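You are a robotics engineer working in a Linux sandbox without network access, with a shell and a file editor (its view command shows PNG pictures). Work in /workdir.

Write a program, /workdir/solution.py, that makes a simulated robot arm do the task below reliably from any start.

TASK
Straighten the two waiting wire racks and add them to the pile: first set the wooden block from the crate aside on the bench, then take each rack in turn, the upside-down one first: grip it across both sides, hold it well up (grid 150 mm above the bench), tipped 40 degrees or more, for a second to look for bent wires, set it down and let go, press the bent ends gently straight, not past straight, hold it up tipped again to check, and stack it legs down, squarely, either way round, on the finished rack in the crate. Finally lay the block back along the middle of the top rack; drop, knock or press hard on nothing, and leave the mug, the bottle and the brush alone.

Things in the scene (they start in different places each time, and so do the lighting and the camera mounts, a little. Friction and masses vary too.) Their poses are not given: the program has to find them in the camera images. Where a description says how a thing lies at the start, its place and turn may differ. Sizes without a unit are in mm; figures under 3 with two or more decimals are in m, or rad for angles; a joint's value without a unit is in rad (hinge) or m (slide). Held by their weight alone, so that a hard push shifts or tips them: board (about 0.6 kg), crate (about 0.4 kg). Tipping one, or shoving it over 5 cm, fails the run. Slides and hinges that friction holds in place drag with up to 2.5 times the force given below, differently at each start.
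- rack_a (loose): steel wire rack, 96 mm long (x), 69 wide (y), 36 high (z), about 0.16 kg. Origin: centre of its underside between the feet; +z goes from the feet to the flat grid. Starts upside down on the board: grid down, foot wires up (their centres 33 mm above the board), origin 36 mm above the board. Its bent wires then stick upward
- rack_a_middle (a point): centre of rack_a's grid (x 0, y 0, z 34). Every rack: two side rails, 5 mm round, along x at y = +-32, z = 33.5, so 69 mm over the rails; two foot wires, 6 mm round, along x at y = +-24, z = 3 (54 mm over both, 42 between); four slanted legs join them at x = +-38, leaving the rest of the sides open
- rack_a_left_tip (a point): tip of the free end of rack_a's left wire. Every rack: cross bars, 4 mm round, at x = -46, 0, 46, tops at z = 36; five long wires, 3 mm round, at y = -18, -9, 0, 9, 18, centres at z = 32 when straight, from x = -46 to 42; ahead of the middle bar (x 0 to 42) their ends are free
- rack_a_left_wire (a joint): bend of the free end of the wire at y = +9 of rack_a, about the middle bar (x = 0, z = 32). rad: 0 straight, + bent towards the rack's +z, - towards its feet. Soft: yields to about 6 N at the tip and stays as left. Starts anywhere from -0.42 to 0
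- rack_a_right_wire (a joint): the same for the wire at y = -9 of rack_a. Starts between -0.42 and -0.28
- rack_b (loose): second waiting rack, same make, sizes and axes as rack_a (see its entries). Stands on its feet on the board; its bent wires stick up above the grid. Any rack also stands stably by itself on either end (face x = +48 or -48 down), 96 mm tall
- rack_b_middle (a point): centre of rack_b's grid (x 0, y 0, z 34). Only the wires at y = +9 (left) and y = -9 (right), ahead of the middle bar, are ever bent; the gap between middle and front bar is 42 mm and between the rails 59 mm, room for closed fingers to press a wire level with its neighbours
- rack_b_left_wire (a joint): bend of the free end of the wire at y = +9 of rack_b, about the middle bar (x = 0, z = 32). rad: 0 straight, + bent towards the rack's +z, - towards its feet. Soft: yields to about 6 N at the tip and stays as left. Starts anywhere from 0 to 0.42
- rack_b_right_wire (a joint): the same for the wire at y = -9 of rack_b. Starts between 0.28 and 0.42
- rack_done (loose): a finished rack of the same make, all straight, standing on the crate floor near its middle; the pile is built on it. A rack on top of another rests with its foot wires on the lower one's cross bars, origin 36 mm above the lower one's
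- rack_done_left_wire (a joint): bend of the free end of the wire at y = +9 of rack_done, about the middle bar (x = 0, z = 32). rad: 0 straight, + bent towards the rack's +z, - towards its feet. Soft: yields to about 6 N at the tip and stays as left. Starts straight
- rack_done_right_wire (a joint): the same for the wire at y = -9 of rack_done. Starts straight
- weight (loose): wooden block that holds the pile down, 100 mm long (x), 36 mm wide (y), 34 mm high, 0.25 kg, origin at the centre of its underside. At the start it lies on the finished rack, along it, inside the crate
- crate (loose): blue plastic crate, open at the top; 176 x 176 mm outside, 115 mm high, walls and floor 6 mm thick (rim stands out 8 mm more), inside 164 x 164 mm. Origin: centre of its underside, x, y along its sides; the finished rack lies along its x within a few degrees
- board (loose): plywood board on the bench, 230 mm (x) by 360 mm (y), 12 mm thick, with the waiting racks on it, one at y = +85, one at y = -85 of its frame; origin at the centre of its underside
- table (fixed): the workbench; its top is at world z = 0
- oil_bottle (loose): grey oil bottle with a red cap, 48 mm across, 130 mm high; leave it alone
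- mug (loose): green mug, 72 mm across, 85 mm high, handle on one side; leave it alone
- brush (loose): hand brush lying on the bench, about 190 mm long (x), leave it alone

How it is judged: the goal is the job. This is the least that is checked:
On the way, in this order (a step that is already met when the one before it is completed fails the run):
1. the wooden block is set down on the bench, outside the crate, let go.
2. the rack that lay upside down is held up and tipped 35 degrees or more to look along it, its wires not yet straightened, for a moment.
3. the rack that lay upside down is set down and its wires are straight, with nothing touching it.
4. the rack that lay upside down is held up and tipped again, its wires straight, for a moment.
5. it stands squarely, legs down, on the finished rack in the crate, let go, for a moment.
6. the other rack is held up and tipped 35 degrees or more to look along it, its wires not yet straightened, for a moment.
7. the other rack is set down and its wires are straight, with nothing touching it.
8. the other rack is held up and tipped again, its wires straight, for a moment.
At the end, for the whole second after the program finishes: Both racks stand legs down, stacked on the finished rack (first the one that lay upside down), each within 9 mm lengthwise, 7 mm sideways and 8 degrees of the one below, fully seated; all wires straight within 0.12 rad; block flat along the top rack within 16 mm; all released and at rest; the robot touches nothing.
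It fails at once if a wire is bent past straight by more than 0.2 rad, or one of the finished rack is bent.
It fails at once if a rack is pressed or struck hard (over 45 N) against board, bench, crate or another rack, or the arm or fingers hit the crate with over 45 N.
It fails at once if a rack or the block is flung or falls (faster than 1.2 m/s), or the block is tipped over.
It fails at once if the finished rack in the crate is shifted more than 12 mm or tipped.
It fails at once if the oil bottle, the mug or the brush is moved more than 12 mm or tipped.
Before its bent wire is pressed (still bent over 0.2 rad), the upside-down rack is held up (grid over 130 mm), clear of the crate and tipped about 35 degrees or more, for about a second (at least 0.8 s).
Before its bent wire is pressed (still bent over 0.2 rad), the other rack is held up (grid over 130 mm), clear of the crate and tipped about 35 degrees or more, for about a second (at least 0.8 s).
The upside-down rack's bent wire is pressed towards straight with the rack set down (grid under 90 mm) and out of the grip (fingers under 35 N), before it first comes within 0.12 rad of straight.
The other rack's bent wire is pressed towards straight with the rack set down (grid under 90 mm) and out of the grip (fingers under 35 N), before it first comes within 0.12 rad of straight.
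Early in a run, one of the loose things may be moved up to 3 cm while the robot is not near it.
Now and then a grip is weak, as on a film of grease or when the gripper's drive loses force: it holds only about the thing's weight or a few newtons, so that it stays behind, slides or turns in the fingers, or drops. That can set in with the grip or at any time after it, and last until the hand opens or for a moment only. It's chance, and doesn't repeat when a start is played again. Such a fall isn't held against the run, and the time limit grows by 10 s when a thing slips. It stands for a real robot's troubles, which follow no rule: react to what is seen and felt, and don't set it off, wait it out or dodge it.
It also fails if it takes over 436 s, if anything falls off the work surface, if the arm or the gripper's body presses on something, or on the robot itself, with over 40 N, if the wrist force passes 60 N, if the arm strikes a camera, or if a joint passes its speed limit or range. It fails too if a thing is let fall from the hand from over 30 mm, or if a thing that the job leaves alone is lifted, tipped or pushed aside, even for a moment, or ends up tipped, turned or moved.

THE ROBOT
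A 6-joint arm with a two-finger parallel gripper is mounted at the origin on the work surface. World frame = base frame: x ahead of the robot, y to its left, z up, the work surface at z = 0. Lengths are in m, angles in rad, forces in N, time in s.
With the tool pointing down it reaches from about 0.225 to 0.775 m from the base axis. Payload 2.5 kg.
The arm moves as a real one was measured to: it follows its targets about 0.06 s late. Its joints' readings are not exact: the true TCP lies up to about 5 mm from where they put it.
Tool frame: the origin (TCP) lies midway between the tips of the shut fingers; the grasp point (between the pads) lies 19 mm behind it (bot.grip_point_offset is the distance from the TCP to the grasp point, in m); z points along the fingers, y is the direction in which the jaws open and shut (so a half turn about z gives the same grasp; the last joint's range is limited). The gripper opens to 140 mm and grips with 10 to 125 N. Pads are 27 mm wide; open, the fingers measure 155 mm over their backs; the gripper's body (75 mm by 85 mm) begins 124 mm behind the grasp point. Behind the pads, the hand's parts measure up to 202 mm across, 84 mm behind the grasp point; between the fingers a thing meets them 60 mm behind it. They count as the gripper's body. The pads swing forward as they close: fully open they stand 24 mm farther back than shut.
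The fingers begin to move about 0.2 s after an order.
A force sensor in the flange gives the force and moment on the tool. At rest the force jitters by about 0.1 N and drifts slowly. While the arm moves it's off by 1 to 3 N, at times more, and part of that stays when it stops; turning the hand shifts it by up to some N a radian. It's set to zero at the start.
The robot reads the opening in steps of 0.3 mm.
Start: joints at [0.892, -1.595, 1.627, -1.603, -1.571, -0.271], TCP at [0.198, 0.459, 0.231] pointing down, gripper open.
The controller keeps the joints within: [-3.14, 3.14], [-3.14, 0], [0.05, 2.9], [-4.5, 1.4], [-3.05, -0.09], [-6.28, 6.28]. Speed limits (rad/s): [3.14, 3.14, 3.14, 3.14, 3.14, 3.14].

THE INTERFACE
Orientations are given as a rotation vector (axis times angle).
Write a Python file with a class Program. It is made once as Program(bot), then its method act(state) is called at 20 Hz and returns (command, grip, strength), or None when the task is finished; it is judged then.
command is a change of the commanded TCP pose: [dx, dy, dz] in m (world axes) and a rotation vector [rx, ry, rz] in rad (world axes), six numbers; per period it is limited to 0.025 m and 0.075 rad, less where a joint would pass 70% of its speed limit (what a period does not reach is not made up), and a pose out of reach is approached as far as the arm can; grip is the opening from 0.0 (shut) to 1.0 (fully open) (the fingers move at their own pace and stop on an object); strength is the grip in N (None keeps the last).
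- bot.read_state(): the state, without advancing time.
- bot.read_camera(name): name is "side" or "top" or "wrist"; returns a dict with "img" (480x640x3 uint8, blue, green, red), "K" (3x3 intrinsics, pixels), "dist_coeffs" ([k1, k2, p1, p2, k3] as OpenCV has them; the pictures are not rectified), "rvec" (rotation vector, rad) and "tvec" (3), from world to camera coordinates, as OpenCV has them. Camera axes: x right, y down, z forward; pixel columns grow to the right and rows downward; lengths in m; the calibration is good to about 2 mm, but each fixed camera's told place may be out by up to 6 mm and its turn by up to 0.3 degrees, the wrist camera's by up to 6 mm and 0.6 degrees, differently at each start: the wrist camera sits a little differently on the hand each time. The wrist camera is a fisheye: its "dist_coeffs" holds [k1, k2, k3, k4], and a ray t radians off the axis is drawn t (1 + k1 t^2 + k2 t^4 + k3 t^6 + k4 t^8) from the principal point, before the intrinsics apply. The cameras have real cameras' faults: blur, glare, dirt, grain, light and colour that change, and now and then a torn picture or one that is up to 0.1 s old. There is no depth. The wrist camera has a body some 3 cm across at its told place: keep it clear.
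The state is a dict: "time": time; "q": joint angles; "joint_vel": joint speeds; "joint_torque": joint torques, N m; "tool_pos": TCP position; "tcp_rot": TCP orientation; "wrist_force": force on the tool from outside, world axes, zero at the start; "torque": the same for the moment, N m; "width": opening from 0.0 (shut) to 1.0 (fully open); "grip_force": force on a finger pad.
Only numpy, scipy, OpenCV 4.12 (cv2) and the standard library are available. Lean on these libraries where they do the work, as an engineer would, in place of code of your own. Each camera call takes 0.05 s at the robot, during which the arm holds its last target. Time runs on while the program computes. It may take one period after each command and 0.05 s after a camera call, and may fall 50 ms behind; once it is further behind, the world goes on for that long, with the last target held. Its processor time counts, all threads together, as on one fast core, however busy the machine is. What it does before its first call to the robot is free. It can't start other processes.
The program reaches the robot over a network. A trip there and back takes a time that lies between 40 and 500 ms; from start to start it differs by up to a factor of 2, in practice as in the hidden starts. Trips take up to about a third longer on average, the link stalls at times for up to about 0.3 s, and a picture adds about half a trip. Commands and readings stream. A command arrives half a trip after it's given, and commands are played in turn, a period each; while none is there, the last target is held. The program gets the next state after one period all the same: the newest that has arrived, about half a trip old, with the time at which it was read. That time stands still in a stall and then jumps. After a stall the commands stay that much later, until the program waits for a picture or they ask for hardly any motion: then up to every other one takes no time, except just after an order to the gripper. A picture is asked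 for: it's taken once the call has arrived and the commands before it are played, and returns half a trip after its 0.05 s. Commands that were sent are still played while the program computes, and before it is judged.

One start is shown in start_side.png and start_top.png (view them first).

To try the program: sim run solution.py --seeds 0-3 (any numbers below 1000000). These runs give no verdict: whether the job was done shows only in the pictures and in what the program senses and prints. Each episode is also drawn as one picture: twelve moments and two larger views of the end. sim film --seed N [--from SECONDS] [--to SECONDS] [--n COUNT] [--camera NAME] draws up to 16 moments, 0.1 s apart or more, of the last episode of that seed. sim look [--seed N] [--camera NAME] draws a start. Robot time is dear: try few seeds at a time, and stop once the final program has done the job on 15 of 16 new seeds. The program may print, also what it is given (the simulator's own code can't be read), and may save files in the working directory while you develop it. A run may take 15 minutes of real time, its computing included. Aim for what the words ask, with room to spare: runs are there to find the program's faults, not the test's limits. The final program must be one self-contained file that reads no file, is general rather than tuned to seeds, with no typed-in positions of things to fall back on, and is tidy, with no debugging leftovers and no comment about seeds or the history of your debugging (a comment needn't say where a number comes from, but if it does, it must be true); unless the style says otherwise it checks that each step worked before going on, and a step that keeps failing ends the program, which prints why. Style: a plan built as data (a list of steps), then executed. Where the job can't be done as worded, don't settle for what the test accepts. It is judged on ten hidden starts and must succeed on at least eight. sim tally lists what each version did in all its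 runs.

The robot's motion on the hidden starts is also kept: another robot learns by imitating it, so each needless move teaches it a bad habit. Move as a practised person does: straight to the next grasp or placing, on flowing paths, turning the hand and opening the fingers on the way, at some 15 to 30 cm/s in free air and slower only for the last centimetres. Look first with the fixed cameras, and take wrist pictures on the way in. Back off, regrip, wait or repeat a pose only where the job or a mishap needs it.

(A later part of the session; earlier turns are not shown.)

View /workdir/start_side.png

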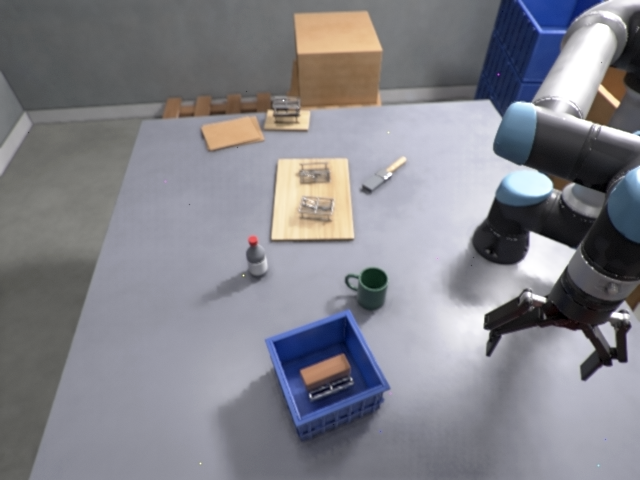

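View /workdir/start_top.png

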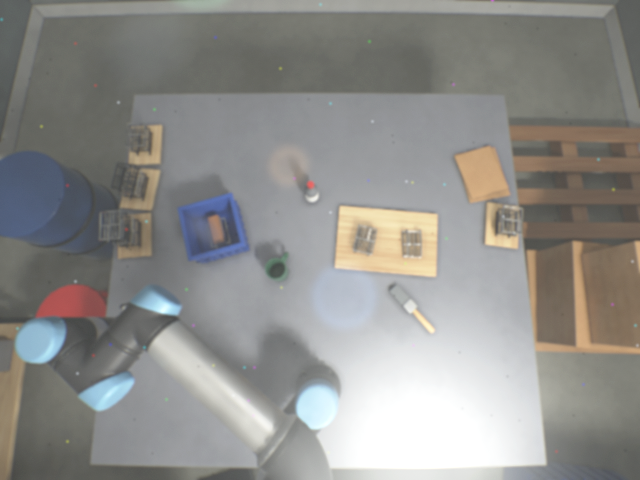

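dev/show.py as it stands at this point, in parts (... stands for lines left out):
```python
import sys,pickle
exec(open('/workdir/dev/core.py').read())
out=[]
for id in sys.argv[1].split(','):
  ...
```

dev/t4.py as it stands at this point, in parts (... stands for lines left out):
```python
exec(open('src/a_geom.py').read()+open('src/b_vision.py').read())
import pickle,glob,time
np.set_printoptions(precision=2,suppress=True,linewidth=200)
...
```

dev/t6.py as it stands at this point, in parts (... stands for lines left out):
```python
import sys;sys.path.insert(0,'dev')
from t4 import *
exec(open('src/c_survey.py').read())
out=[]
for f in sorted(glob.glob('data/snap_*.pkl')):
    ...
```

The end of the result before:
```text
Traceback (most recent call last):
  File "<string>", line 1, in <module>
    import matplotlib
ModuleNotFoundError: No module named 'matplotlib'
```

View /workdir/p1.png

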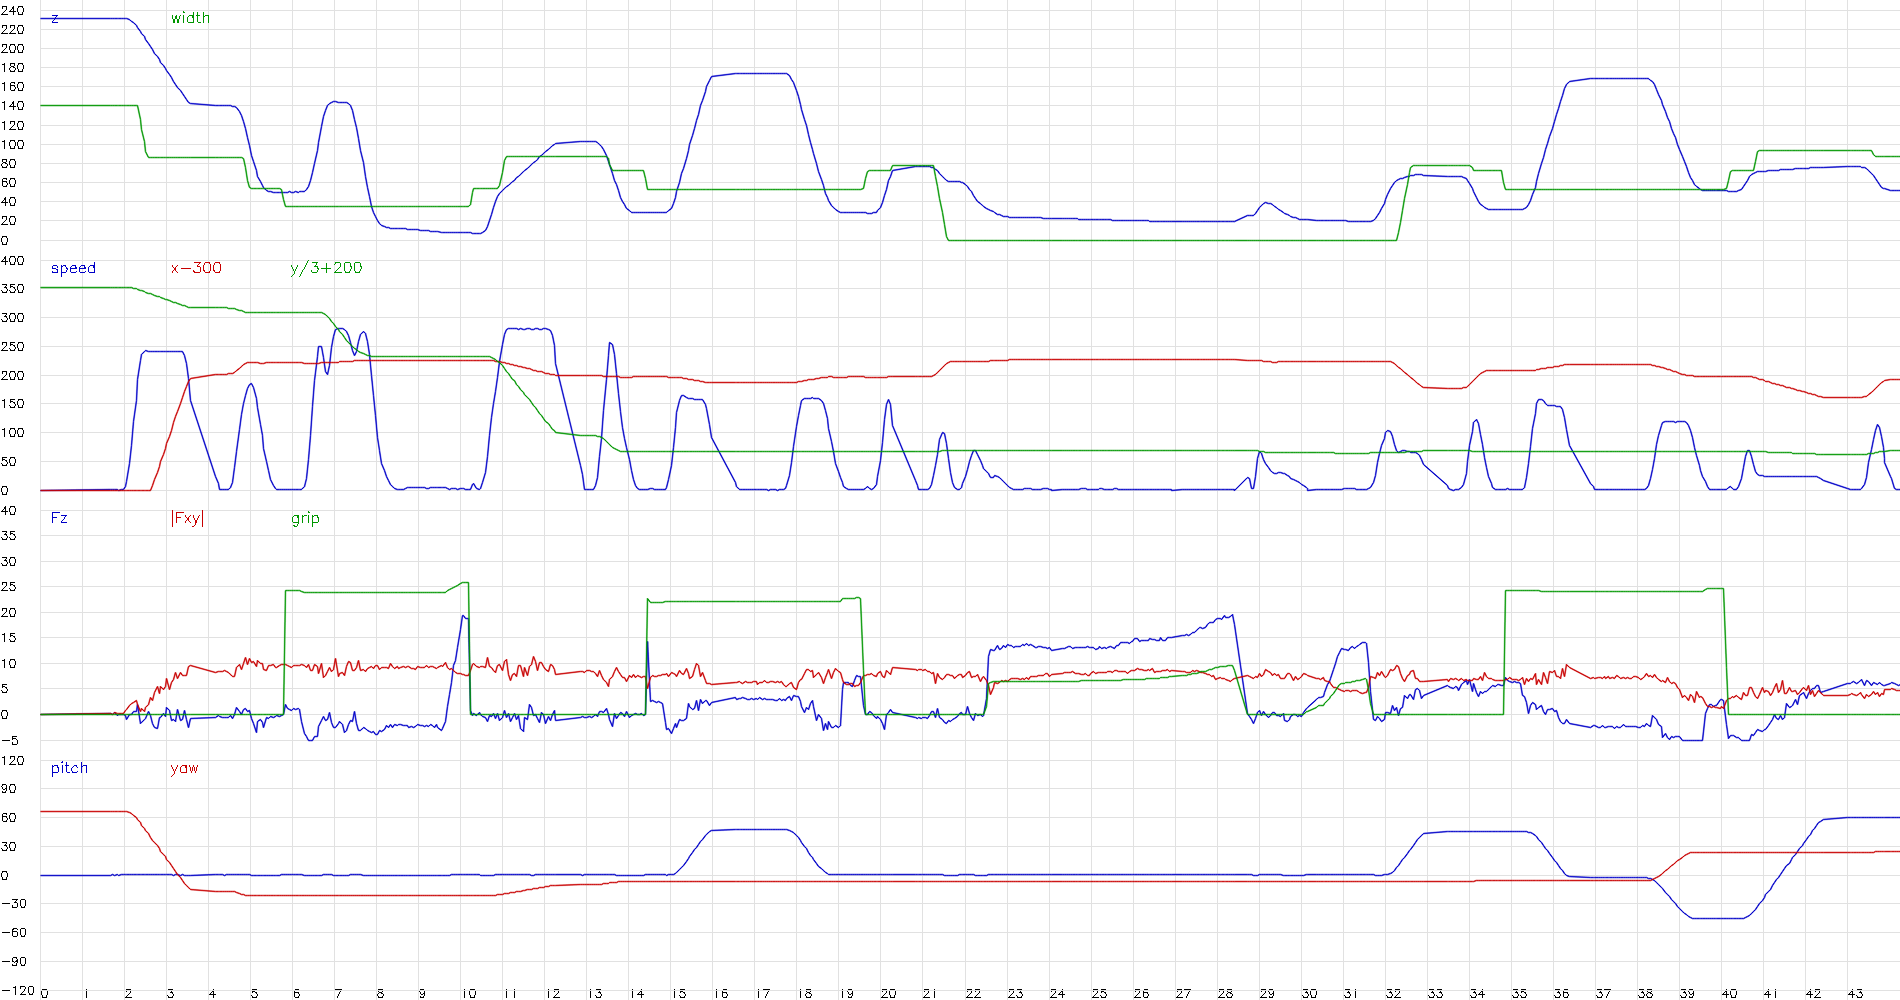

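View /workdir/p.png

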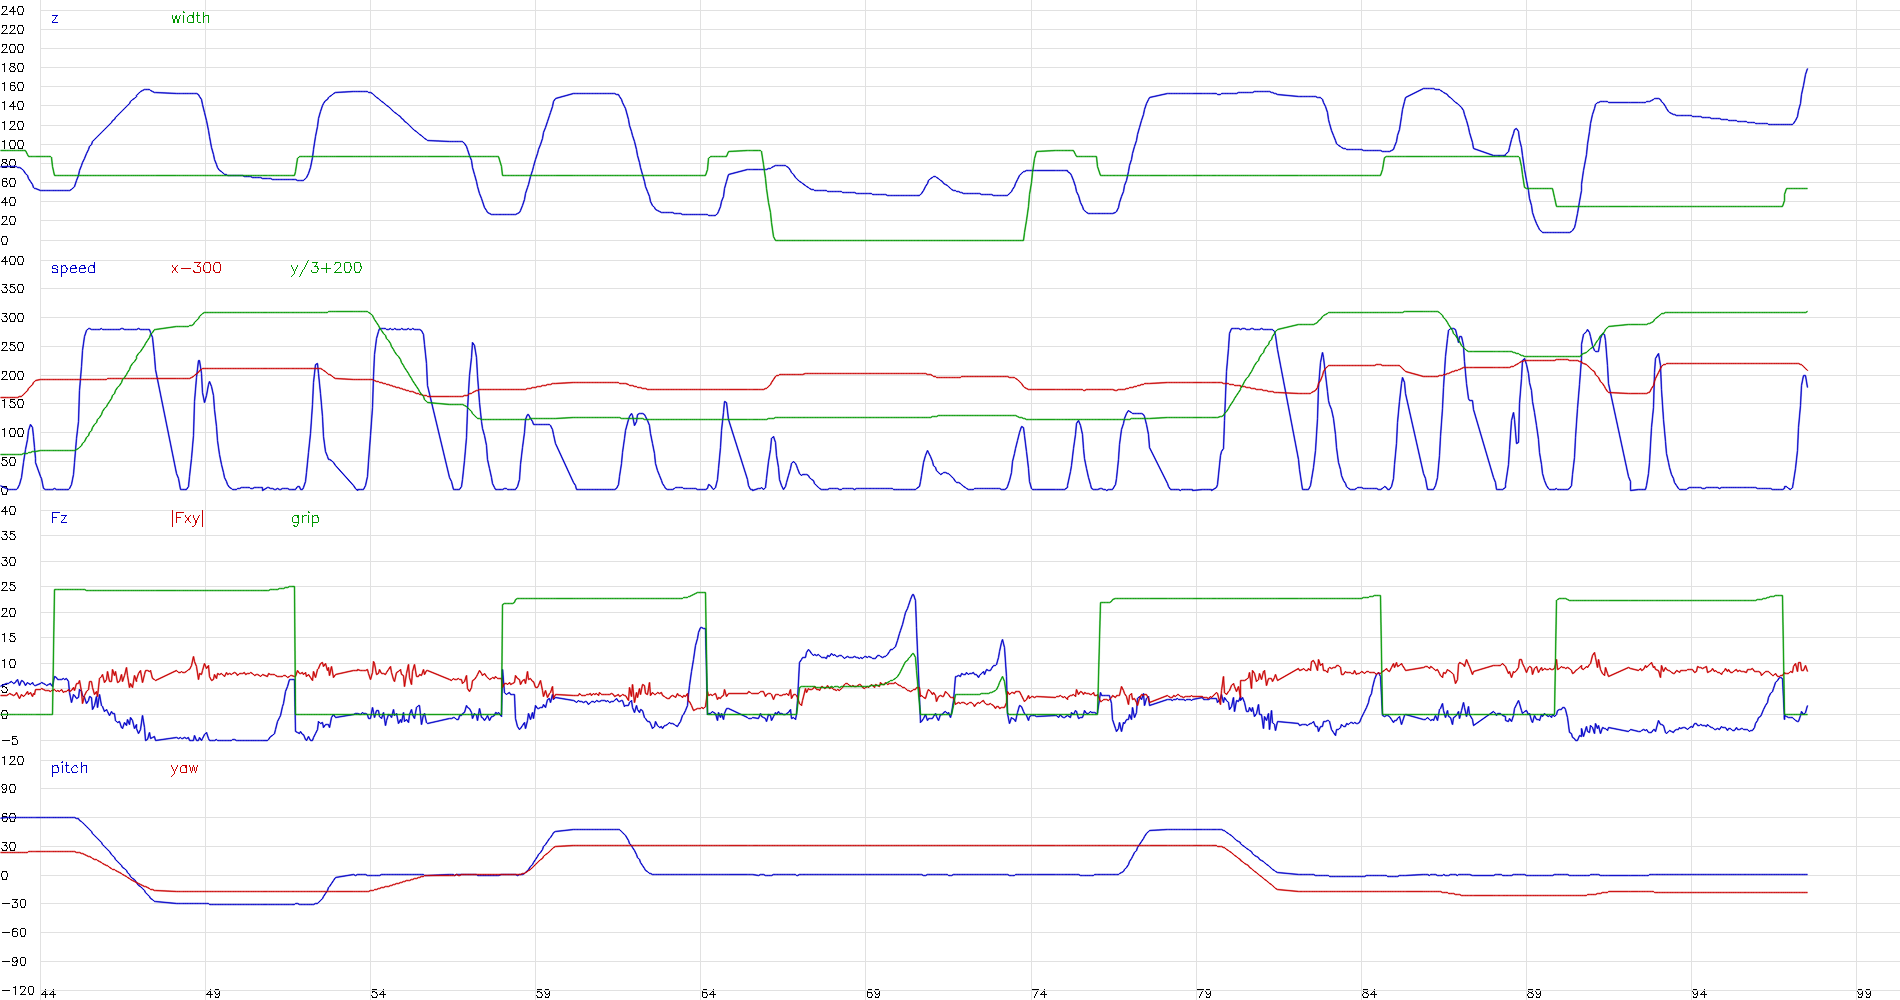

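```bash
cd /workdir; cat > dev/t7.py <<'E'
import sys,pickle
exec(open('/workdir/dev/core.py').read())
np.set_printoptions(precision=3,suppress=True,linewidth=200)
SH,SE,LOG=pickle.load(open(f'data/run_{sys.argv[1]}.pkl','rb'))
z=LOG[0][0]['tool_pos'][2]
for i,(s,r) in enumerate(LOG[:-1]):
    z+=r[0][2]
    if (22<s['time']<31.6 or 66.7<s['time']<71) and i%5==0: print('%.2f cmd %.2f z %.2f F %.1f w %.1f'%(s['time'],z*1e3,s['tool_pos'][2]*1e3,s['wrist_force'][2],s['width']*140))
for e in SE:
    if not e['name'].startswith('up'):continue
    pic=Picture(SH[e['idx']],True);pic.T=e['camT'];pic.hidden=e['hidden'];p=Patch(pic,e['c'],.075,near=e['solids'])
    r=Rack('a',e['T'],bent_up='grid' if 'down' in e['name'] else 'feet');b,_,(a,m)=r.read_wires(p,e['T'])
    print(e['t'],e['tag'],b,m[:,a>.18].max(1)-m[:,a<.1].max(1))
E
python3 dev/t7.py 224808960
```

```text
22.16 cmd 31.00 z 50.13 F -0.7 w 0.0
22.42 cmd 24.70 z 35.78 F -0.5 w 0.0
22.67 cmd 22.45 z 29.39 F 12.5 w 0.0
22.92 cmd 22.38 z 24.72 F 13.5 w 0.0
23.14 cmd 21.73 z 23.73 F 13.1 w 0.0
23.42 cmd 21.52 z 23.52 F 13.4 w 0.0
23.67 cmd 21.09 z 23.09 F 13.1 w 0.0
23.91 cmd 20.69 z 22.69 F 13.1 w 0.0
24.06 cmd 20.51 z 22.51 F 12.5 w 0.0
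24.42 cmd 20.12 z 22.12 F 13.1 w 0.0
24.67 cmd 19.95 z 21.95 F 13.0 w 0.0
24.91 cmd 19.50 z 21.50 F 13.3 w 0.0
25.17 cmd 19.21 z 21.21 F 13.0 w 0.0
25.40 cmd 18.92 z 20.92 F 13.1 w 0.0
25.66 cmd 18.56 z 20.56 F 13.4 w 0.0
25.92 cmd 18.33 z 20.33 F 13.9 w 0.0
26.16 cmd 18.03 z 20.03 F 14.2 w 0.0
26.39 cmd 17.81 z 19.81 F 14.8 w 0.0
26.66 cmd 17.56 z 19.56 F 15.0 w 0.0
26.92 cmd 17.31 z 19.31 F 15.0 w 0.0
27.17 cmd 17.16 z 19.16 F 15.4 w 0.0
27.40 cmd 17.03 z 19.03 F 16.0 w 0.0
27.65 cmd 16.91 z 18.91 F 16.8 w 0.0
27.91 cmd 16.85 z 18.85 F 18.0 w 0.0
28.17 cmd 19.73 z 18.81 F 19.3 w 0.0
28.42 cmd 35.10 z 18.85 F 17.6 w 0.0
28.42 cmd 37.37 z 18.85 F 17.6 w 0.0
28.91 cmd 30.28 z 27.51 F -0.9 w 0.0
29.15 cmd 24.40 z 38.76 F -0.0 w 0.0
29.40 cmd 21.27 z 33.95 F -0.2 w 0.0
29.67 cmd 20.83 z 26.49 F -1.3 w 0.0
29.92 cmd 20.68 z 22.29 F -0.3 w 0.0
30.15 cmd 19.93 z 20.88 F 1.4 w -0.0
30.41 cmd 19.18 z 20.65 F 3.3 w -0.0
30.66 cmd 18.44 z 20.44 F 6.5 w -0.0
30.92 cmd 18.16 z 20.16 F 12.1 w -0.0
31.17 cmd 17.90 z 19.59 F 13.2 w -0.0
31.39 cmd 26.29 z 19.26 F 13.7 w -0.0
66.90 cmd 52.90 z 64.08 F 0.1 w 0.0
67.16 cmd 50.35 z 57.10 F 11.1 w -0.0
67.40 cmd 50.24 z 52.34 F 11.6 w -0.0
67.65 cmd 49.49 z 51.22 F 11.2 w -0.0
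67.91 cmd 48.95 z 50.94 F 11.3 w -0.0
68.13 cmd 48.29 z 50.29 F 11.3 w -0.0
68.38 cmd 47.75 z 49.75 F 11.2 w -0.0
68.66 cmd 47.15 z 49.15 F 11.3 w -0.0
68.90 cmd 46.53 z 48.53 F 11.0 w -0.0
69.16 cmd 46.01 z 48.01 F 11.1 w -0.0
69.40 cmd 45.43 z 47.43 F 11.5 w -0.0
69.66 cmd 44.93 z 46.93 F 11.7 w -0.0
69.89 cmd 44.51 z 46.51 F 13.4 w -0.0
70.16 cmd 44.76 z 46.23 F 19.1 w -0.0
70.40 cmd 56.24 z 46.12 F 23.4 w -0.0
70.66 cmd 66.20 z 47.51 F -1.6 w -0.0
70.91 cmd 60.68 z 62.14 F -0.8 w -0.0
 12.7 measure [-0.   -0.36] [-0.036  0.018]
 16.4 held [ 0.04 -0.36] [-0.001  0.032]
 20.8 measure [ 0.04 -0.36] [-0.004  0.018]
 33.4 measure [-0.08 -0.04] [-0.001 -0.003]
 36.9 held [-0.04 -0.04] [-0.    -0.012]
 42.9 measure [-0.    0.04] [-0.006 -0.014]
 48.0 held [ 0.04 -0.  ] [-0.    -0.006]
 53.4 measure [ 0.04 -0.  ] [-0.003 -0.004]
 56.2 measure [0.08 0.44] [-0.008  0.053]
 60.1 held [0.16 0.4 ] [0.001 0.019]
 65.4 measure [0.12 0.36] [-0.002  0.009]
 74.7 measure [-0.04 -0.04] [-0.014 -0.005]
 78.1 held [0. 0.] [-0.017 -0.003]
 82.0 held [-0.04 -0.04] [-0.022 -0.009]
 82.0 measure [-0.12 -0.04] [-0.003 -0.026]
 85.8 measure [-0.04 -0.04] [-0.005 -0.007]
 92.0 measure [0. 0.] [-0.007 -0.014]
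```

```bash
cd /workdir; python3 - <<'E'
def sub(f,*pairs):
    s=open(f).read()
    for a,b in pairs:
        assert a in s,(f,a)
        s=s.replace(a,b)
    open(f,'w').write(s)
sub('src/a_geom.py',
("np.array([0.002, 0.036])","np.array([0.004, 0.036])"),
("box((-0.021, 0.021), np.array([0, 0.075]) * side, [-0.15])","box((-0.019, 0.019), np.array([0.010, 0.075]) * side, [-0.15])"),
('''    """A step's check failed."""
''','''    """A step's check failed; `back` says how many steps before it must be done again."""

    def __init__(self, reason, back=0):
        super().__init__(reason)
        self.back = back
'''))
sub('src/c_survey.py',
('''@dataclass
class Obstacle:
    centre: np.ndarray
    radius: float
    height: float
''','''@dataclass
class Obstacle:
    """Something to pass over: a rectangle at the pose T, grown by `radius`."""
    T: np.ndarray
    height: float
    radius: float = 0.0
    size: tuple = (0.0, 0.0)

    def distance(self, points):
        outside = np.abs(apply(inv(self.T), points)[..., :2]) - np.array(self.size) / 2
        return norm(np.maximum(outside, 0), axis=-1) - self.radius
'''),
('''[Obstacle(self.crate[:3, 3], CRATE_RIM / np.sqrt(2), CRATE_HEIGHT),
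                          Obstacle(mug, 0.065, 0.085), Obstacle(bottle, 0.035, 0.130)]''',
'''[Obstacle(self.crate, CRATE_HEIGHT, 0.005, (CRATE_RIM,) * 2),
                          Obstacle(pose(mug), 0.085, 0.065), Obstacle(pose(bottle), 0.130, 0.045)]'''),
('''        crate, mug, bottle = self.obstacles
        to_crate, to_next = norm(BENCH - crate.centre, axis=-1), norm(BENCH - towards, axis=-1)
        room = np.min([outside_rectangle(BENCH, self.crate, (CRATE_RIM,) * 2) - 0.015,
                       outside_rectangle(BENCH, self.board, BOARD_SIZE) + 0.025,
                       ndimage.distance_transform_edt(~self.clutter) * CELL + 0.035]
                      + [norm(BENCH - thing.centre, axis=-1) - thing.radius for thing in (mug, bottle)], 0)
''','''        to_crate, to_next = norm(BENCH - self.crate[:3, 3], axis=-1), norm(BENCH - towards, axis=-1)
        room = np.min([outside_rectangle(BENCH, self.board, BOARD_SIZE) + 0.025,
                       ndimage.distance_transform_edt(~self.clutter) * CELL + 0.045,
                       *(obstacle.distance(BENCH) for obstacle in self.obstacles)], 0)
'''),("0.105 - room","0.11 - room"))
sub('src/d_arm.py',
("FAST, NEAR, SLOW, TURN_SPEED = 0.28, 0.15, 0.05, 1.05\nHOLD_FORCE, SHUT_FORCE = 22.0, 15.0","FAST, NEAR, SLOW, TURN_SPEED = 0.28, 0.16, 0.07, 1.1\nGRIP_FORCE = 17.0  # light, so that a held thing slides in the fingers before it is pressed hard"),
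("self.opening, self.strength = self.width(), HOLD_FORCE","self.opening = self.width()"),
("1.0), self.strength","1.0), GRIP_FORCE"),
('''    def run(self, force_limit=20.0):
        """Pass through the queued waypoints in one flowing move. Stops early, returning True, if
        the hand is pushed up by more than `force_limit`."""''','''    def run(self, slow_limit=20.0):
        """Pass through the queued waypoints in one flowing move. Stops early, returning True, if
        the hand is pushed up on the way down: by 20 N, or by `slow_limit` on slow stretches."""'''),
('''        resting = min(self.forces[-8:], default=0.0)
''',''),
('''            if descending and self.forces[-1] - np.median(self.forces + [resting]) > force_limit:
''','''            speed = legs[np.clip(np.searchsorted(times, time) - 1, 0, len(legs) - 1)][1]
            if descending and self.forces[-1] - np.median(self.forces[-12:]) > (slow_limit if speed <= SLOW else 20.0):
'''))
sub('src/e_things.py',
("for angle in (180, 135, -135):","for angle in (90, -90):\n        grips += grips_at((np.copysign(0.048, angle), 0, 0.030), turn(\"y\", radians(angle)), RAIL_SPAN, 0.032)\n    for angle in (180, 135, -135):"),
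('''    state: str = "rough"
''','''    state: str = "rough"
    patch: Patch = None
'''),
('''    """`bent_up` is the face on which its bent wires stick up; `bends` are their angles."""
    bent_up: str = "feet"
''','''    """`bent_up` is the face on which its bent wires stick up, `bends` are their angles, and `home`
    is the place on the board where it is worked on."""
    bent_up: str = "feet"
    home: np.ndarray = None
'''),
('''    front_known: bool = False
''','''    front_known: bool = False
    pressed: bool = False
'''),
('''    def read_wires(self, patch, T):
        """The two wires' bends in the picture, the match, and the match of each bend tried."""
        angles = np.arange(-0.04, 0.45, 0.04) * FACES[self.bent_up][2]
        bends, matches = self.bends.copy(), np.zeros((2, len(angles)))
        for wire in (1, 0):
            for i, bends[wire] in enumerate(angles):
                matches[wire, i] = patch.match(rack_solids(T, bends))
            bends[wire] = angles[matches[wire].argmax()]
        return bends, matches[0].max(), (np.abs(angles), matches)
''','''    def scan_wires(self, T):
        """How well its latest picture matches each of TRIAL_BENDS, for the left and the right wire."""
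        angles = TRIAL_BENDS * FACES[self.bent_up][2]
        bends, matches = np.zeros(2), np.zeros((2, len(angles)))
        for wire in (RIGHT, LEFT):
            for i, angle in enumerate(angles):
                bends[wire] = angle
                matches[wire, i] = self.patch.match(rack_solids(T, bends))
            bends[wire] = angles[matches[wire].argmax()]
        return bends, matches

    def read_front(self):
        """From its latest picture, tell which end has the free wires and which of them are bent."""
        readings = [(T, *self.scan_wires(T)) for T in (self.T, self.T @ turn("z", np.pi))]
        self.T, self.bends, matches = max(readings, key=lambda reading: reading[2].max())
        left = matches[LEFT]
        left_straight = left[TRIAL_BENDS > 0.06].max() < left.max() - 0.006
        self.to_press = (RIGHT,) if left_straight else (RIGHT, LEFT)
        self.front_known = True
        trace("front", self.name, [(r[1], round(r[2].max(), 3)) for r in readings], self.to_press)

    def looks_bent(self):
        _, matches = self.scan_wires(self.T)
        gains = matches[:, TRIAL_BENDS > 0.18].max(1) - matches[:, TRIAL_BENDS < 0.1].max(1)
        trace("wires", self.name, _, gains * 100)
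        return gains.max() > 0.008
'''),
("to_press: tuple = (True, True)","to_press: tuple = (RIGHT, LEFT)"),
("MAX_LEAN, CRATE_LEAN = radians(66), radians(36)\n","MAX_LEAN, CRATE_LEAN = radians(66), radians(38)\nLEFT, RIGHT = 0, 1\nTRIAL_BENDS = np.arange(-0.04, 0.45, 0.04)\n"))
E
cat > src/f_cell.py <<'E'

# ---------------------------------------------------------------- the work cell

SHOW_HEIGHT, SHOW_TILT = 0.165, radians(48)
FINGER_ROOM, CLEARANCE = 0.020, 0.020
# How freely a fit may move a pose (see fit_pose).
RESTING, IN_HAND, FREE = (9, 9, 0.7, 0, 0, 9), (9, 1, 3, 0.5, 9, 0.5), (9, 9, 9, 9, 9, 9)


def effort(start, end):
    """Cost of bringing the hand to `end`; it is best with the camera on the upper side."""
    return angle_between(start, end) + strain(end) + 0.6 * max(-end[2, 0], 0)


def pointing_down(position, yaw):
    return pose(position) @ turn("z", yaw) @ turn("x", np.pi)


def refine(picture, thing, T, solids, spread, hidden=(), axes=np.eye(4)):
    """Fit a thing's pose, starting from T: (pose, match, patch)."""
    patch = Patch(picture, apply(T, thing.middle), 0.075, near=solids(T), hidden=hidden)
    return (*fit_pose([patch], solids, T, thing.middle, spread, axes), patch)


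def best_fit(*results):
    return max(results, key=lambda result: result[1])


class Cell:
    """The robot, what it believes about the bench, and the steps of the job."""

    def __init__(self, bot, state):
        self.bot, self.arm = bot, Arm(state)
        self.layout = self.block = self.mount = self.correction = None
        self.racks, self.pile = {}, []
        self.held = self.in_hand = self.picked_at = None

    # ------------------------------------------------------------ looking

    def photo(self):
        """Finish the queued motion and take a wrist picture; `hand` is the hand's pose in it."""
        arm = self.arm
        if (yield from arm.run()):
            raise Mishap("the hand ran into something")
        yield from arm.wait(0.1)
        picture = Picture(self.bot.read_camera("wrist"), fisheye=True)
        arm.state = self.bot.read_state()
        arm.resync()
        picture.hand = picture.T @ inv(self.mount)
        picture.T = picture.T @ self.correction
        picture.hidden = linkage_solids(picture.hand, arm.width()) + pad_solids(picture.hand, arm.width(), 0.002)
        return picture

    def others(self, thing):
        """The things outside the pile, but for `thing`."""
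        return [other for other in (self.block, *self.racks.values())
                if other is not thing and other not in self.pile and other.state != "lost"]

    def hiding(self, thing):
        return [solid for other in self.others(thing) for solid in other.hull()]

    def support(self, point):
        """Height of what a thing would rest on at a point."""
        if self.layout.in_crate(point):
            return CRATE_FLOOR + RACK_HEIGHT * len(self.pile)
        return self.layout.floor(point)

    def measure(self, picture, thing):
        """Find a resting thing near where it is believed to be; True if it is there.
        The racks of the pile are measured together, by the top one."""
        hidden = self.hiding(thing)
        group = [(inv(thing.T) @ member.T, member) for member in (self.pile if thing in self.pile else [thing])]
        on_pile = isinstance(thing, Rack) and thing not in self.pile and self.layout.in_crate(thing.centre())
        below = [solid for rack in self.pile for solid in rack.solids(rack.T)] if on_pile else []

        def solids(T):
            return below + [solid for offset, member in group for solid in member.solids(T @ offset)]

        start = shift(z=thing.floor - thing.extent(thing.T)[0]) @ thing.T
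        result = (start, 0.0, None) if thing.state == "rough" else refine(picture, thing, start, solids, RESTING, hidden)
        if result[1] < 0.6:
            centre = apply(start, thing.middle)
            wide = Patch(picture, centre, 0.115, 1.5 * MM, hidden=hidden, soft=MM)
            limit = 90 if thing.state == "rough" and thing not in self.pile else 12
            poses = [about(centre, turn("z", yaw)) @ start for yaw in radians(np.arange(-limit, limit + 1, 6))]
            start = search(wide, thing.solids, poses, thing.middle, 0.052)[0][1]
            result = best_fit(result, refine(picture, thing, start, solids, RESTING, hidden))
        T, match, patch = result
        trace("measure", thing, picture, patch, solids(T), T, match)
        if match < thing.good_match:
            return False
        for offset, member in group:
            member.T = T @ offset
        thing.state, thing.patch = "seen", patch
        return True

    def view_from_side(self, thing):
        """A hand pose short of the thing, on the side the hand comes from, that shows it whole."""
        start, centre = self.arm.end(), thing.centre()
        yaw = heading(thing.T) if face_of(thing.T) in ("left", "right") else heading(thing.T, 1) - np.pi / 2
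        frame = pose(centre) @ turn("z", heading(start) + wrap(yaw - heading(start), np.pi))
        side = np.copysign(0.075 if isinstance(thing, Rack) else 0.02, apply(inv(frame), start[:3, 3])[1])
        view = pointing_down(apply(frame, (-0.025, side, thing.extent(thing.T)[1] + 0.055 - centre[2])), heading(frame))
        return shift(z=self.headroom(view, self.obstacles())) @ view

    def look(self, thing, view=None, opening=None):
        """Go to a view of a resting thing and measure it; hunt for it if it is not there."""
        if thing.state != "lost":
            self.travel(self.view_from_side(thing) if view is None else view, opening, thing)
            for _ in range(2):
                if self.measure((yield from self.photo()), thing):
                    return
            print(f"the {thing.name} is not where it was expected")
        yield from self.hunt(thing)

    def hunt(self, thing):
        """Search the surroundings for a thing that may lie any way up."""
        thing.state = "lost"
        last, yaw = thing.centre() * (1, 1, 0), heading(self.arm.end())
        for turned in (0, -np.copysign(np.pi / 2, yaw)):
            view = pointing_down(last + (0, 0, 0.15), yaw + turned) @ shift(x=-0.07)
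            self.travel(shift(z=self.headroom(view, self.obstacles())) @ view, MAX_OPENING)
            picture = yield from self.photo()
            T, match, patch = self.search_around(picture, thing, last)
            trace("hunt", thing, picture, patch, thing.solids(T), T, match)
            if match > thing.good_match:
                square = levelled(T, face_of(T), thing.middle)
                thing.T = square if angle_between(square, T) < radians(4) else T
                thing.floor = thing.extent(thing.T)[0]
                thing.state, thing.patch, thing.front_known = "seen", patch, False
                return
        raise Mishap(f"the {thing.name} cannot be found")

    def search_around(self, picture, thing, point):
        hidden = self.hiding(thing)
        attitudes = [(face, turn("z", yaw) @ levelled(turn("x", 0.01), face, (0, 0, 0)))
                     for face in thing.faces if face not in ("back", "right")
                     for yaw in radians(np.arange(0, 180 if face in ("feet", "grid") else 360, 9))]
        best = (thing.T, 0.0, None)
        for offset in sorted(box(*[np.arange(-2, 3) * 0.07] * 2, [0]), key=norm)[:21]:
            place = point + offset
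            floor = self.support(place)
            wide = Patch(picture, place + (0, 0, floor + 0.025), 0.105, 1.5 * MM, hidden=hidden, soft=MM)
            poses = [thing.resting(pose(place) @ A @ pose(-thing.middle), face, floor) for face, A in attitudes]
            for _, T in search(wide, thing.solids, poses, thing.middle, 0.04)[:2]:
                result = refine(picture, thing, T, thing.solids, FREE, hidden)
                centre = apply(result[0], thing.middle)
                if all(norm(centre - rack.centre()) > 0.015 for rack in self.pile):
                    best = best_fit(best, result)
            if best[1] > 0.62:
                break
        return best

    def see_load(self, picture):
        """Check how the held thing sits in the fingers; True if it has slid or turned there."""
        thing, hand = self.held, picture.hand
        expected = hand @ self.in_hand
        result = refine(picture, thing, expected, thing.solids, IN_HAND, axes=hand)
        if result[1] < 0.5:
            grasp = apply(hand, (0, 0, -0.02))
            wide = Patch(picture, apply(expected, thing.middle), 0.10, 1.5 * MM, soft=MM)
            poses = [about(grasp, pose(rotvec=hand[:3, 1] * angle)) @ expected for angle in radians(np.arange(-96, 97, 8))]
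            for _, start in search(wide, thing.solids, poses, thing.middle, 0.035, hand[:3, 2])[:3]:
                start = pose(hand[:3, 1] * ((expected - start)[:3, 3] @ hand[:3, 1])) @ start
                other = refine(picture, thing, start, thing.solids, IN_HAND, axes=hand)
                if other[1] > result[1] + 0.08:
                    result = other
        T, match, thing.patch = result
        trace("held", thing, picture, thing.patch, thing.solids(T), T, match, inv(hand) @ T, self.in_hand)
        slide = (apply(T, thing.middle) - apply(expected, thing.middle)) @ hand[:3, :3]
        slipped = match > 0.3 and (norm(slide / (3.5, 3.5, 5.5)) > MM or angle_between(T, expected) > radians(3.5))
        if slipped:
            print(f"the {thing.name} has slipped in the fingers")
            self.in_hand = inv(hand) @ T
        thing.T = T if match > 0.3 else expected
        return slipped

    # ------------------------------------------------------------ moving

    def obstacles(self, target=None, dip=0.0):
        """Everything to pass over; the hand may dip closer to the thing `target`."""
        things = [Obstacle(pose(thing.centre()), thing.extent(thing.T)[1] - (dip if thing is target else 0.005), 0.055)
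                  for thing in self.others(self.held)]
        return self.layout.obstacles + things

    def headroom(self, T, obstacles):
        """How much the hand at T must rise to pass over everything with room to spare."""
        half = max(self.arm.opening, self.arm.span or 0) / 2 + PAD_THICKNESS
        parts = [(box((-PAD_WIDTH / 2, PAD_WIDTH / 2), (-half, 0, half), [0]), 0.0),
                 (box([0], (-half, half), [-0.08]), 0.03),
                 (box([0], [0], (-0.16, -0.24, -0.32)), 0.05),
                 (self.mount[None, :3, 3], 0.02)]
        if self.held:
            parts.append((apply(self.in_hand, self.held.corners), 0.0))
        points = apply(T, np.vstack([points for points, _ in parts]))
        radii = np.concatenate([np.full(len(points), radius) for points, radius in parts])
        under = np.full(len(points), BOARD_TOP)
        for obstacle in obstacles:
            over = obstacle.distance(points) < radii + CLEARANCE
            under[over] = np.maximum(under[over], obstacle.height)
        return max(np.max(under + CLEARANCE + radii - points[:, 2]), 0.0)

    def travel(self, goal, opening=None, target=None):
        """Queue the lowest arch to `goal` that clears everything. The open fingers may stay on
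        either side of the thing `target` if the hand only swings in their plane."""
        start = self.arm.end()
        sideways = abs((goal - start)[:3, 3] @ start[:3, 1])
        astride = start[:3, 1] @ goal[:3, 1] > 0.995 and sideways < 0.004 and self.arm.opening > FOOT_SPAN
        obstacles = self.obstacles(target, 0.07 if astride else CLEARANCE - 0.004)
        shares = np.linspace(0, 1, 21)
        path = [shift(z=self.headroom(T, obstacles)) @ T for T in interpolate([0, 1], [start, goal], shares)]
        heights = np.array([T[2, 3] for T in path])
        self.arm.queue(path[0])
        i = 0
        while i < len(path) - 1:
            slopes = (heights[i + 1:] - heights[i]) / (shares[i + 1:] - shares[i])
            i += 1 + np.flatnonzero(slopes > slopes.max() - 1e-6)[-1]
            self.arm.queue(path[i], FAST, opening)
        self.arm.queue(goal, 0.2)

    # ------------------------------------------------------------ gripping and setting down

    def choose_grip(self, thing, T, goal, start):
        """The grip on a thing at T that best takes it towards lying on `goal`: (cost, grip)."""
        face = face_of(T)
        in_crate = self.layout.in_crate(apply(T, thing.middle))
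        obstacles = [] if in_crate else self.obstacles(thing, 1.0)

        def cost(grip):
            hand = T @ grip.hand
            faces = [f for f in thing.faces if lean(grip.hand, f) < MAX_LEAN]
            after = min(regrips(f, goal) * 10 + lean(grip.hand, f) for f in faces)
            cramped = 50 * self.headroom(shift(z=0.03) @ hand, obstacles)
            return after + lean(grip.hand, face) + effort(start, hand) + cramped

        grips = [grip for grip in thing.grips if lean(grip.hand, face) < (radians(46) if in_crate else MAX_LEAN)
                 and (grip.span > RAIL_SPAN) == (face in ("left", "right"))]
        return min(((cost(grip), grip) for grip in grips), key=lambda item: item[0])

    def look_from_grip(self, thing, goal):
        _, grip = self.choose_grip(thing, thing.T, goal, self.arm.end())
        yield from self.look(thing, thing.T @ grip.hand @ shift(z=-0.045), grip.span + FINGER_ROOM)

    def pick(self, thing, goal="feet"):
        arm = self.arm
        if thing.state == "placed" and not self.layout.in_crate(thing.centre()):
            yield from self.look_from_grip(thing, goal)
        elif thing.state != "seen":
            yield from self.look(thing, opening=thing.grips[0].span + FINGER_ROOM)
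        _, grip = self.choose_grip(thing, thing.T, goal, arm.end())
        target = thing.T @ grip.hand
        opening = grip.span + FINGER_ROOM
        above = target @ shift(z=-0.036)
        if norm((arm.end() - above)[:3, 3]) > 0.025 or angle_between(arm.end(), above) > 0.2:
            self.travel(above, opening, thing)
        if arm.opening < opening - 0.004 and not arm.legs:
            arm.opening = opening
            yield from arm.wait(0.4)
        arm.queue(target @ shift(z=-0.012), NEAR, opening)
        arm.queue(target, SLOW)
        thing.state = "placed"
        if (yield from arm.run(10.0)):
            raise Mishap(f"the fingers ran into the {thing.name}")
        arm.opening = 0.0
        yield from arm.wait(1.2, lambda: arm.state["grip_force"] > 0.5 * GRIP_FORCE and arm.width() < grip.span + 0.003)
        if abs(arm.width() - grip.span) > 0.005:
            arm.opening = opening
            yield from arm.wait(0.5)
            raise Mishap(f"the fingers did not close on the {thing.name}'s sides")
        self.held, self.in_hand, self.picked_at, arm.span = thing, inv(grip.hand), thing.T, grip.span
        arm.queue(shift(z=0.012) @ arm.T, NEAR)

    def set_down(self, T):
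        """Lower the held thing to the pose T until it is felt to touch, and let go."""
        arm, thing = self.arm, self.held
        target = T @ inv(self.in_hand)
        self.travel(shift(z=0.024) @ target)
        arm.queue(shift(z=0.010) @ target, SLOW)
        arm.queue(shift(z=0.003) @ target, 0.03)
        stopped = yield from arm.run(7.0)
        if stopped and arm.state["tool_pos"][2] > target[2, 3] + 0.025:
            raise Mishap(f"the {thing.name} ran into something")
        free = arm.force_level()
        touched = stopped or (yield from arm.creep(0.012, lambda: arm.forces[-1] > free + 3.5))
        trace("touch", thing.name, (arm.state["tool_pos"][2] - target[2, 3]) / MM, stopped, touched)
        thing.T, thing.state, thing.floor = T, "placed", self.support(apply(T, thing.middle))
        arm.opening = arm.span + FINGER_ROOM
        self.held = arm.span = None
        yield from arm.wait(0.35)
        arm.queue(shift(z=0.02) @ arm.T, NEAR)
        if not touched:
            raise Mishap(f"the {thing.name} was not felt to touch down")

    def pose_on_board(self, rack, face, goal):
        """Where to set the held rack on `face`: at its home, turned to suit the next grip."""
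        now = self.arm.end()
        T = rack.resting(now @ self.in_hand, face, BOARD_TOP)
        T = pose((rack.home - apply(T, rack.middle)) * (1, 1, 0)) @ T
        obstacles = self.obstacles()

        def cost(T):
            hand = T @ inv(self.in_hand)
            cramped = 50 * self.headroom(shift(z=0.03) @ hand, obstacles)
            return angle_between(now, hand) + strain(hand) + cramped + self.choose_grip(rack, T, goal, hand)[0]

        return min((about(rack.home, turn("z", yaw)) @ T for yaw in radians(np.arange(-90, 91, 15))), key=cost)

    def pose_on_bench(self, block):
        T = block.resting(self.arm.end() @ self.in_hand, "feet", 0.0)
        return pose((block.home - apply(T, block.middle)) * (1, 1, 0)) @ T

    def can_rest(self, face, limit=MAX_LEAN):
        """Whether the held thing can be set on `face` without the fingers touching down first."""
        hand = inv(self.in_hand)
        tips = box((-PAD_WIDTH / 2, PAD_WIDTH / 2), [0], [-pad_setback(self.arm.span)])
        T = self.held.resting(turn("x", 0.01), face, 0.0)
        return lean(hand, face) < limit and apply(T @ hand, tips)[:, 2].min() > 0.003

    def hold_for(self, rack, goal, limit=MAX_LEAN):
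        """Get the rack into a grip from which it can be set on `goal`, by way of its end if need be."""
        for _ in range(4):
            if self.held is not rack:
                yield from self.pick(rack, goal)
            if self.can_rest(goal, limit):
                return
            face = min(UNSIDED, key=lambda f: (not self.can_rest(f), regrips(f, goal), lean(inv(self.in_hand), f)))
            yield from self.set_down(self.pose_on_board(rack, face, goal))
        raise Mishap(f"the {rack.name} cannot be turned on to its {goal}")

    def show(self, rack):
        """Hold the rack well up and tipped for a second, and look at it there."""
        arm = self.arm
        now = arm.end()
        T = now @ self.in_hand
        flat = levelled(T, "feet" if T[2, 2] > 0 else "grid", rack.middle)
        options = []
        for tilt, yaw in itertools.product((SHOW_TILT, -SHOW_TILT), radians(np.arange(-90, 91, 15))):
            T = turn("z", yaw) @ flat @ turn("y", tilt)
            options.append(pose(rack.home + (0, 0, SHOW_HEIGHT) - apply(T, (0, 0, RAIL_Z))) @ T @ inv(self.in_hand))
        hand = min(options, key=lambda hand: effort(now, hand) + 0.5 * (1 + hand[2, 2]))
        self.travel(shift(z=self.headroom(hand, self.obstacles())) @ hand)
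        picture = yield from self.photo()
        since = arm.state["time"]
        if self.see_load(picture):
            raise Mishap("the grip is not firm")
        yield from arm.wait(1.0, lambda: arm.state["time"] > since + 0.85)

    def press(self, rack):
        """Press the bent ends level with the middle wire, one at a time, with the shut fingers.
        The level is found by feel on the first."""
        arm = self.arm
        T = rack.resting(rack.T, rack.bent_up, rack.floor)
        yaw = heading(arm.end()) + wrap(heading(T) - heading(arm.end()), np.pi)
        level = apply(T, (0, 0, WIRE_Z))[2] + WIRE_RADIUS
        clear = max(rack.extent(T)[1] + 0.012 - level, 0.026)

        def at(x, wire, height):
            return pointing_down(np.r_[apply(T, (x, 0.62 * WIRE_Y[wire], 0))[:2], level + height], yaw)

        start = at(0.026, rack.to_press[0], clear)
        arm.queue(start, max(norm((start - arm.end())[:3, 3]), 0.01) / 0.55, 0.0)
        free, felt = arm.force_level(), False
        rack.state = "placed"
        for wire in rack.to_press:
            arm.queue(at(0.026, wire, 0.021), SLOW)
            arm.queue(at(0.0275, wire, 0.007), 0.03)
            arm.queue(at(0.028, wire, -0.0003 if felt else 0.0032), 0.014)
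            if (yield from arm.run(24.0)):
                raise Mishap("the fingers met more than a wire")
            yield from arm.wait(0.1)
            if not felt:
                yielding = np.max(arm.forces[-4:]) - free
                if yielding < 2.5 and not rack.pressed:
                    rack.front_known, rack.pressed = False, True
                    raise Mishap("no bent wire was felt")
                felt = yield from arm.creep(0.007, lambda: arm.forces[-1] - free > min(yielding + 4.0, 21.0), 0.003, 0.0022)
                trace("press", yielding, arm.forces[-1] - free, (arm.state["tool_pos"][2] - level) / MM, felt)
                if not felt:
                    raise Mishap("the middle wire was not felt")
                level, clear = arm.state["tool_pos"][2], clear + level - arm.state["tool_pos"][2]
            arm.queue(at(0.028, wire, 0.021), 0.1)
        arm.queue(at(0.028, rack.to_press[-1], clear), NEAR)
        rack.bends, rack.pressed = np.zeros(2), True

    def over_pile(self, thing):
        """Carry the held thing to the crate's edge and, from there, measure it and the pile.
        Returns where it is to go."""
        top, start = self.pile[-1], self.arm.end()

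        def seat(spin):
            return thing.resting(top.T @ turn("z", spin), "feet", self.support(top.centre()))

        def hand_at(spin):
            return seat(spin) @ inv(self.in_hand)

        spin = min((0, np.pi), key=lambda spin: angle_between(start, hand_at(spin)) + 3 * strain(hand_at(spin)))
        hand = hand_at(spin)
        side = np.copysign(0.075, (start - hand)[:3, 3] @ hand[:3, 1]) * hand[:3, 1]
        back = -(0.03 + 0.08 * abs(hand[2, 0])) * np.r_[hand[:2, 0], 0]
        view = pose(side + back) @ hand
        self.travel(shift(z=max(self.headroom(view, self.obstacles()), 0.03)) @ view)
        for _ in range(2):
            picture = yield from self.photo()
            if self.see_load(picture) and not self.can_rest("feet", CRATE_LEAN):
                raise Mishap(f"the {thing.name} cannot be stacked from this grip")
            if self.measure(picture, top):
                return seat(spin)
        raise Mishap("the pile cannot be seen")

    def is_seated(self, thing):
        """Look at a thing in the crate: does it sit squarely on the pile?"""
        arm = self.arm
        hand = arm.end()
        height = max(CRATE_HEIGHT, thing.extent(thing.T)[1]) + 0.035
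        view = pointing_down(np.r_[thing.centre()[:2], height], heading(hand)) @ shift(x=-0.02)
        if thing.state != "seen":
            yield from self.look(thing, view)
        offset = inv(self.pile[-1].T) @ thing.T
        errors = np.abs([*offset[:2, 3], offset[2, 3] - RACK_HEIGHT, wrap(heading(offset), np.pi),
                         np.arccos(np.clip(offset[2, 2], -1, 1))])
        trace("seat", thing.name, errors * (1e3, 1e3, 1e3, 57.3, 57.3))
        return np.all(errors < thing.seat_tolerance)

    def put_on_pile(self, thing):
        if self.held is None and self.layout.in_crate(thing.centre()) and (yield from self.is_seated(thing)):
            return
        yield from self.hold_for(thing, "feet", CRATE_LEAN)
        yield from self.set_down((yield from self.over_pile(thing)))
        if not (yield from self.is_seated(thing)):
            raise Mishap(f"the {thing.name} does not sit squarely on the pile")

    def recover(self):
        """After a mishap, leave the hand empty and clear of things."""
        arm, thing = self.arm, self.held
        arm.legs = []
        if thing is not None and arm.width() > arm.span - 0.006:
            yield from self.put_back(thing)
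            return
        if thing is not None:
            fell_at = arm.measured() @ self.in_hand
            stayed = norm((fell_at - self.picked_at)[:3, 3]) < 0.06
            thing.T, thing.state = (self.picked_at, "rough") if stayed else (fell_at, "lost")
            self.held = arm.span = None
        arm.queue(shift(z=0.03) @ arm.T, NEAR)

    def put_back(self, thing):
        """Set a badly held thing down at its home, looking at it once more just above it."""
        def resting_pose():
            if thing is self.block:
                return self.pose_on_bench(thing)
            up = (self.arm.end() @ self.in_hand)[2, :3]
            face = max(UNSIDED, key=lambda f: (self.can_rest(f), up @ FACES[f]))
            return self.pose_on_board(thing, face, face if face in ("feet", "grid") else "feet")

        for _ in range(3):
            self.travel(shift(z=0.03) @ resting_pose() @ inv(self.in_hand))
            if not self.see_load((yield from self.photo())):
                break
        yield from self.set_down(resting_pose())

    # ------------------------------------------------------------ the steps

    def survey(self):
        arm = self.arm
        yield from arm.wait(PERIOD)
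        fixed = [Picture(self.bot.read_camera(name)) for name in ("top", "side")]
        wrist = Picture(self.bot.read_camera("wrist"), fisheye=True)
        self.mount = inv(arm.T) @ wrist.T
        self.correction, match = calibrate(wrist, arm.T, arm.width())
        trace("calibrated", self.correction[:3, 3] / MM, match)
        if match < 0.55:
            raise Mishap("the fingertips cannot be made out")
        self.layout = layout = Layout(fixed)
        for name, T, face in ((UPSIDE_DOWN, layout.upside_down, "grid"), (UPRIGHT, layout.upright, "feet")):
            self.racks[name] = Rack(name, T, BOARD_TOP, apply(T, RACK_MIDDLE) * (1, 1, 0), bent_up=face)
        self.pile = [Rack("finished rack", layout.crate @ shift(z=CRATE_FLOOR), CRATE_FLOOR)]
        floor = CRATE_FLOOR + RACK_HEIGHT
        self.block = Block("block", layout.crate @ shift(z=floor), floor, layout.free_spot(self.racks[UPSIDE_DOWN].home))

    def set_block_aside(self):
        block, base = self.block, self.pile[0]
        if base.state == "rough":
            self.travel(self.view_from_side(block), BLOCK_SIZE[1] + 2 * FINGER_ROOM)
            picture = yield from self.photo()
            if not self.measure(picture, block):
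                raise Mishap("the block cannot be seen in the crate")
            base.T = shift(z=-RACK_HEIGHT) @ block.T
            if not self.measure(picture, base):
                raise Mishap("the finished rack cannot be seen")
        elif block.state == "placed" and norm(block.centre() - block.home) < 0.03:
            return
        yield from self.pick(block)
        yield from self.set_down(self.pose_on_bench(block))

    def first_look(self, rack):
        """Measure a waiting rack; if the fixed cameras mixed the two up, swap them."""
        opening = (FOOT_SPAN if rack.bent_up == "grid" else RAIL_SPAN) + FINGER_ROOM
        self.travel(self.view_from_side(rack), opening)
        picture = yield from self.photo()
        seen = self.measure(picture, rack)
        other = self.racks[UPRIGHT]
        if rack is not other and not (seen and rack.patch.match(rack.solids(rack.T)) > 0.65):
            here = Rack(rack.name, rack.T @ about(RACK_MIDDLE, turn("x", np.pi)), BOARD_TOP)
            rack.state, before = "lost", rack.patch.match(rack.solids(rack.T)) if seen else 0.0
            swapped = self.measure(picture, here) and here.patch.match(here.solids(here.T)) > before
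            rack.state = "seen" if seen and not swapped else "rough"
            if swapped:
                rack.T, other.T = other.T @ about(RACK_MIDDLE, turn("x", np.pi)), here.T
                rack.home, other.home = other.home, rack.home
        if rack.state != "seen":
            yield from self.look(rack)
        rack.home = rack.centre() * (1, 1, 0)
        rack.read_front()

    def inspect(self, name):
        rack = self.racks[name]
        if rack.patch is None:
            yield from self.first_look(rack)
        yield from self.pick(rack, rack.bent_up)
        yield from self.show(rack)

    def straighten(self, name):
        rack = self.racks[name]
        if self.held is None and rack.state in ("lost", "rough"):
            yield from self.look(rack)
        if self.held is rack or not rack.lies_flat_on(rack.bent_up) or self.layout.in_crate(rack.centre()):
            yield from self.hold_for(rack, rack.bent_up)
            yield from self.set_down(self.pose_on_board(rack, rack.bent_up, "feet"))
        if rack.front_known:
            yield from self.look_from_grip(rack, rack.bent_up)
        if not rack.front_known:
            yield from self.look(rack)
            rack.read_front()
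        if not rack.lies_flat_on(rack.bent_up):
            raise Mishap(f"the {rack.name} does not lie with its bent wires up")
        yield from self.press(rack)
        yield from self.look_from_grip(rack, "feet")
        if rack.looks_bent():
            rack.to_press = (RIGHT, LEFT)
            raise Mishap("a wire is still bent")

    def check(self, name):
        rack = self.racks[name]
        yield from self.pick(rack)
        yield from self.show(rack)
        if rack.looks_bent():
            rack.to_press = (RIGHT, LEFT)
            raise Mishap("a wire is still bent", back=1)

    def stack(self, name):
        yield from self.put_on_pile(self.racks[name])
        self.pile.append(self.racks[name])

    def lay_block_back(self):
        if self.block.state == "placed":
            self.block.state = "rough"
        yield from self.put_on_pile(self.block)


# ---------------------------------------------------------------- the plan

UPSIDE_DOWN, UPRIGHT = "upside-down rack", "upright rack"
MAX_FAILURES = 5


@dataclass
class Step:
    title: str
    action: Callable
    args: tuple = ()


def make_plan():
    plan = [Step("survey the bench", Cell.survey), Step("set the block aside", Cell.set_block_aside)]
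    for rack in (UPSIDE_DOWN, UPRIGHT):
        plan += [Step(f"inspect the {rack}", Cell.inspect, (rack,)),
                 Step(f"straighten the {rack}", Cell.straighten, (rack,)),
                 Step(f"check the {rack}", Cell.check, (rack,)),
                 Step(f"stack the {rack}", Cell.stack, (rack,))]
    return plan + [Step("lay the block back", Cell.lay_block_back)]


def execute(plan, cell):
    """Carry out the steps in turn, repeating one that fails; give up on one that keeps failing."""
    failures = [0] * len(plan)
    index, mishap = 0, False
    while index < len(plan):
        step = plan[index]
        try:
            if mishap:
                yield from cell.recover()
            yield from step.action(cell, *step.args)
        except Mishap as reason:
            print(f"{cell.arm.state['time']:5.1f} s  {step.title}: {reason}")
            failures[index] += 1
            if failures[index] == MAX_FAILURES:
                print(f"giving up: could not {step.title} in {MAX_FAILURES} tries")
                return
            index, mishap = index - reason.back, True
        else:
            print(f"{cell.arm.state['time']:5.1f} s  done: {step.title}")
            index, mishap = index + 1, False


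class Program:
    def __init__(self, bot):
        self.bot, self.job = bot, None

    def act(self, state):
        try:
            if self.job is None:
                self.job = execute(make_plan(), Cell(self.bot, state))
                return next(self.job)
            return self.job.send(state)
        except StopIteration:
            return None
E
cat > dev/sub.py <<'E'
def sub(f,*pairs):
    s=open(f).read()
    for a,b in pairs:
        assert a in s,(f,a)
        s=s.replace(a,b)
    open(f,'w').write(s)
E
python3 - <<'E'
import sys;sys.path.insert(0,'dev')
from sub import sub
sub('src/a_geom.py',("from dataclasses import dataclass, field\n","from dataclasses import dataclass, field\nfrom typing import Callable\n"),("ndimage, optimize","ndimage"))
sub('src/e_things.py',
('''    """`T` is where it is believed to lie; `state` says how well: "rough" (within a few cm),
    "placed" (within a few mm), "seen" (measured since it was last touched) or "lost"."""
    name: str
    T: np.ndarray
''','''    """`T` is where it is believed to lie, on a surface at the height `floor`; `home` is where it is
    set down outside the crate. `state` says how well T is known: "rough" (within a few cm),
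    "placed" (within a few mm), "seen" (measured, in `patch`, since it was last touched) or "lost"."""
    name: str
    T: np.ndarray
    floor: float
    home: np.ndarray = None
'''),
('''    """`bent_up` is the face on which its bent wires stick up, `bends` are their angles, and `home`
    is the place on the board where it is worked on."""
    bent_up: str = "feet"
    home: np.ndarray = None
''','''    """`bent_up` is the face on which its bent wires stick up; `bends` are their angles."""
    bent_up: str = "feet"
'''),
('''    def hull(self''','''    def lies_flat_on(self, face):
        return self.T[2, :3] @ FACES[face] > np.cos(radians(3))

    def hull(self'''),
('''    faces, good_match = ("feet",), 0.45
''','''    faces, good_match = ("feet",), 0.45
    seat_tolerance = (0.010, 0.010, 0.008, radians(10), radians(5))
'''),
('''    faces, good_match = tuple(FACES), 0.40
''','''    faces, good_match = tuple(FACES), 0.40
    seat_tolerance = (0.0065, 0.005, 0.008, radians(5), radians(5))
'''),
("MAX_LEAN, CRATE","UNSIDED = (\"feet\", \"grid\", \"front\", \"back\")\nMAX_LEAN, CRATE"))
sub('dev/tail.py',("def _trace(s,tag,*a):\n    t='%5.1f'%s.arm.state['time']","def trace(tag,*a):\n    t='%5.1f'%LOG[-1][0]['time'] if LOG else '0'"),("Cell.trace=_trace\n",""),("valid=patch.valid,",""))
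E
sh dev/build.sh; time sim run dev/run.py --seeds 1-4
```

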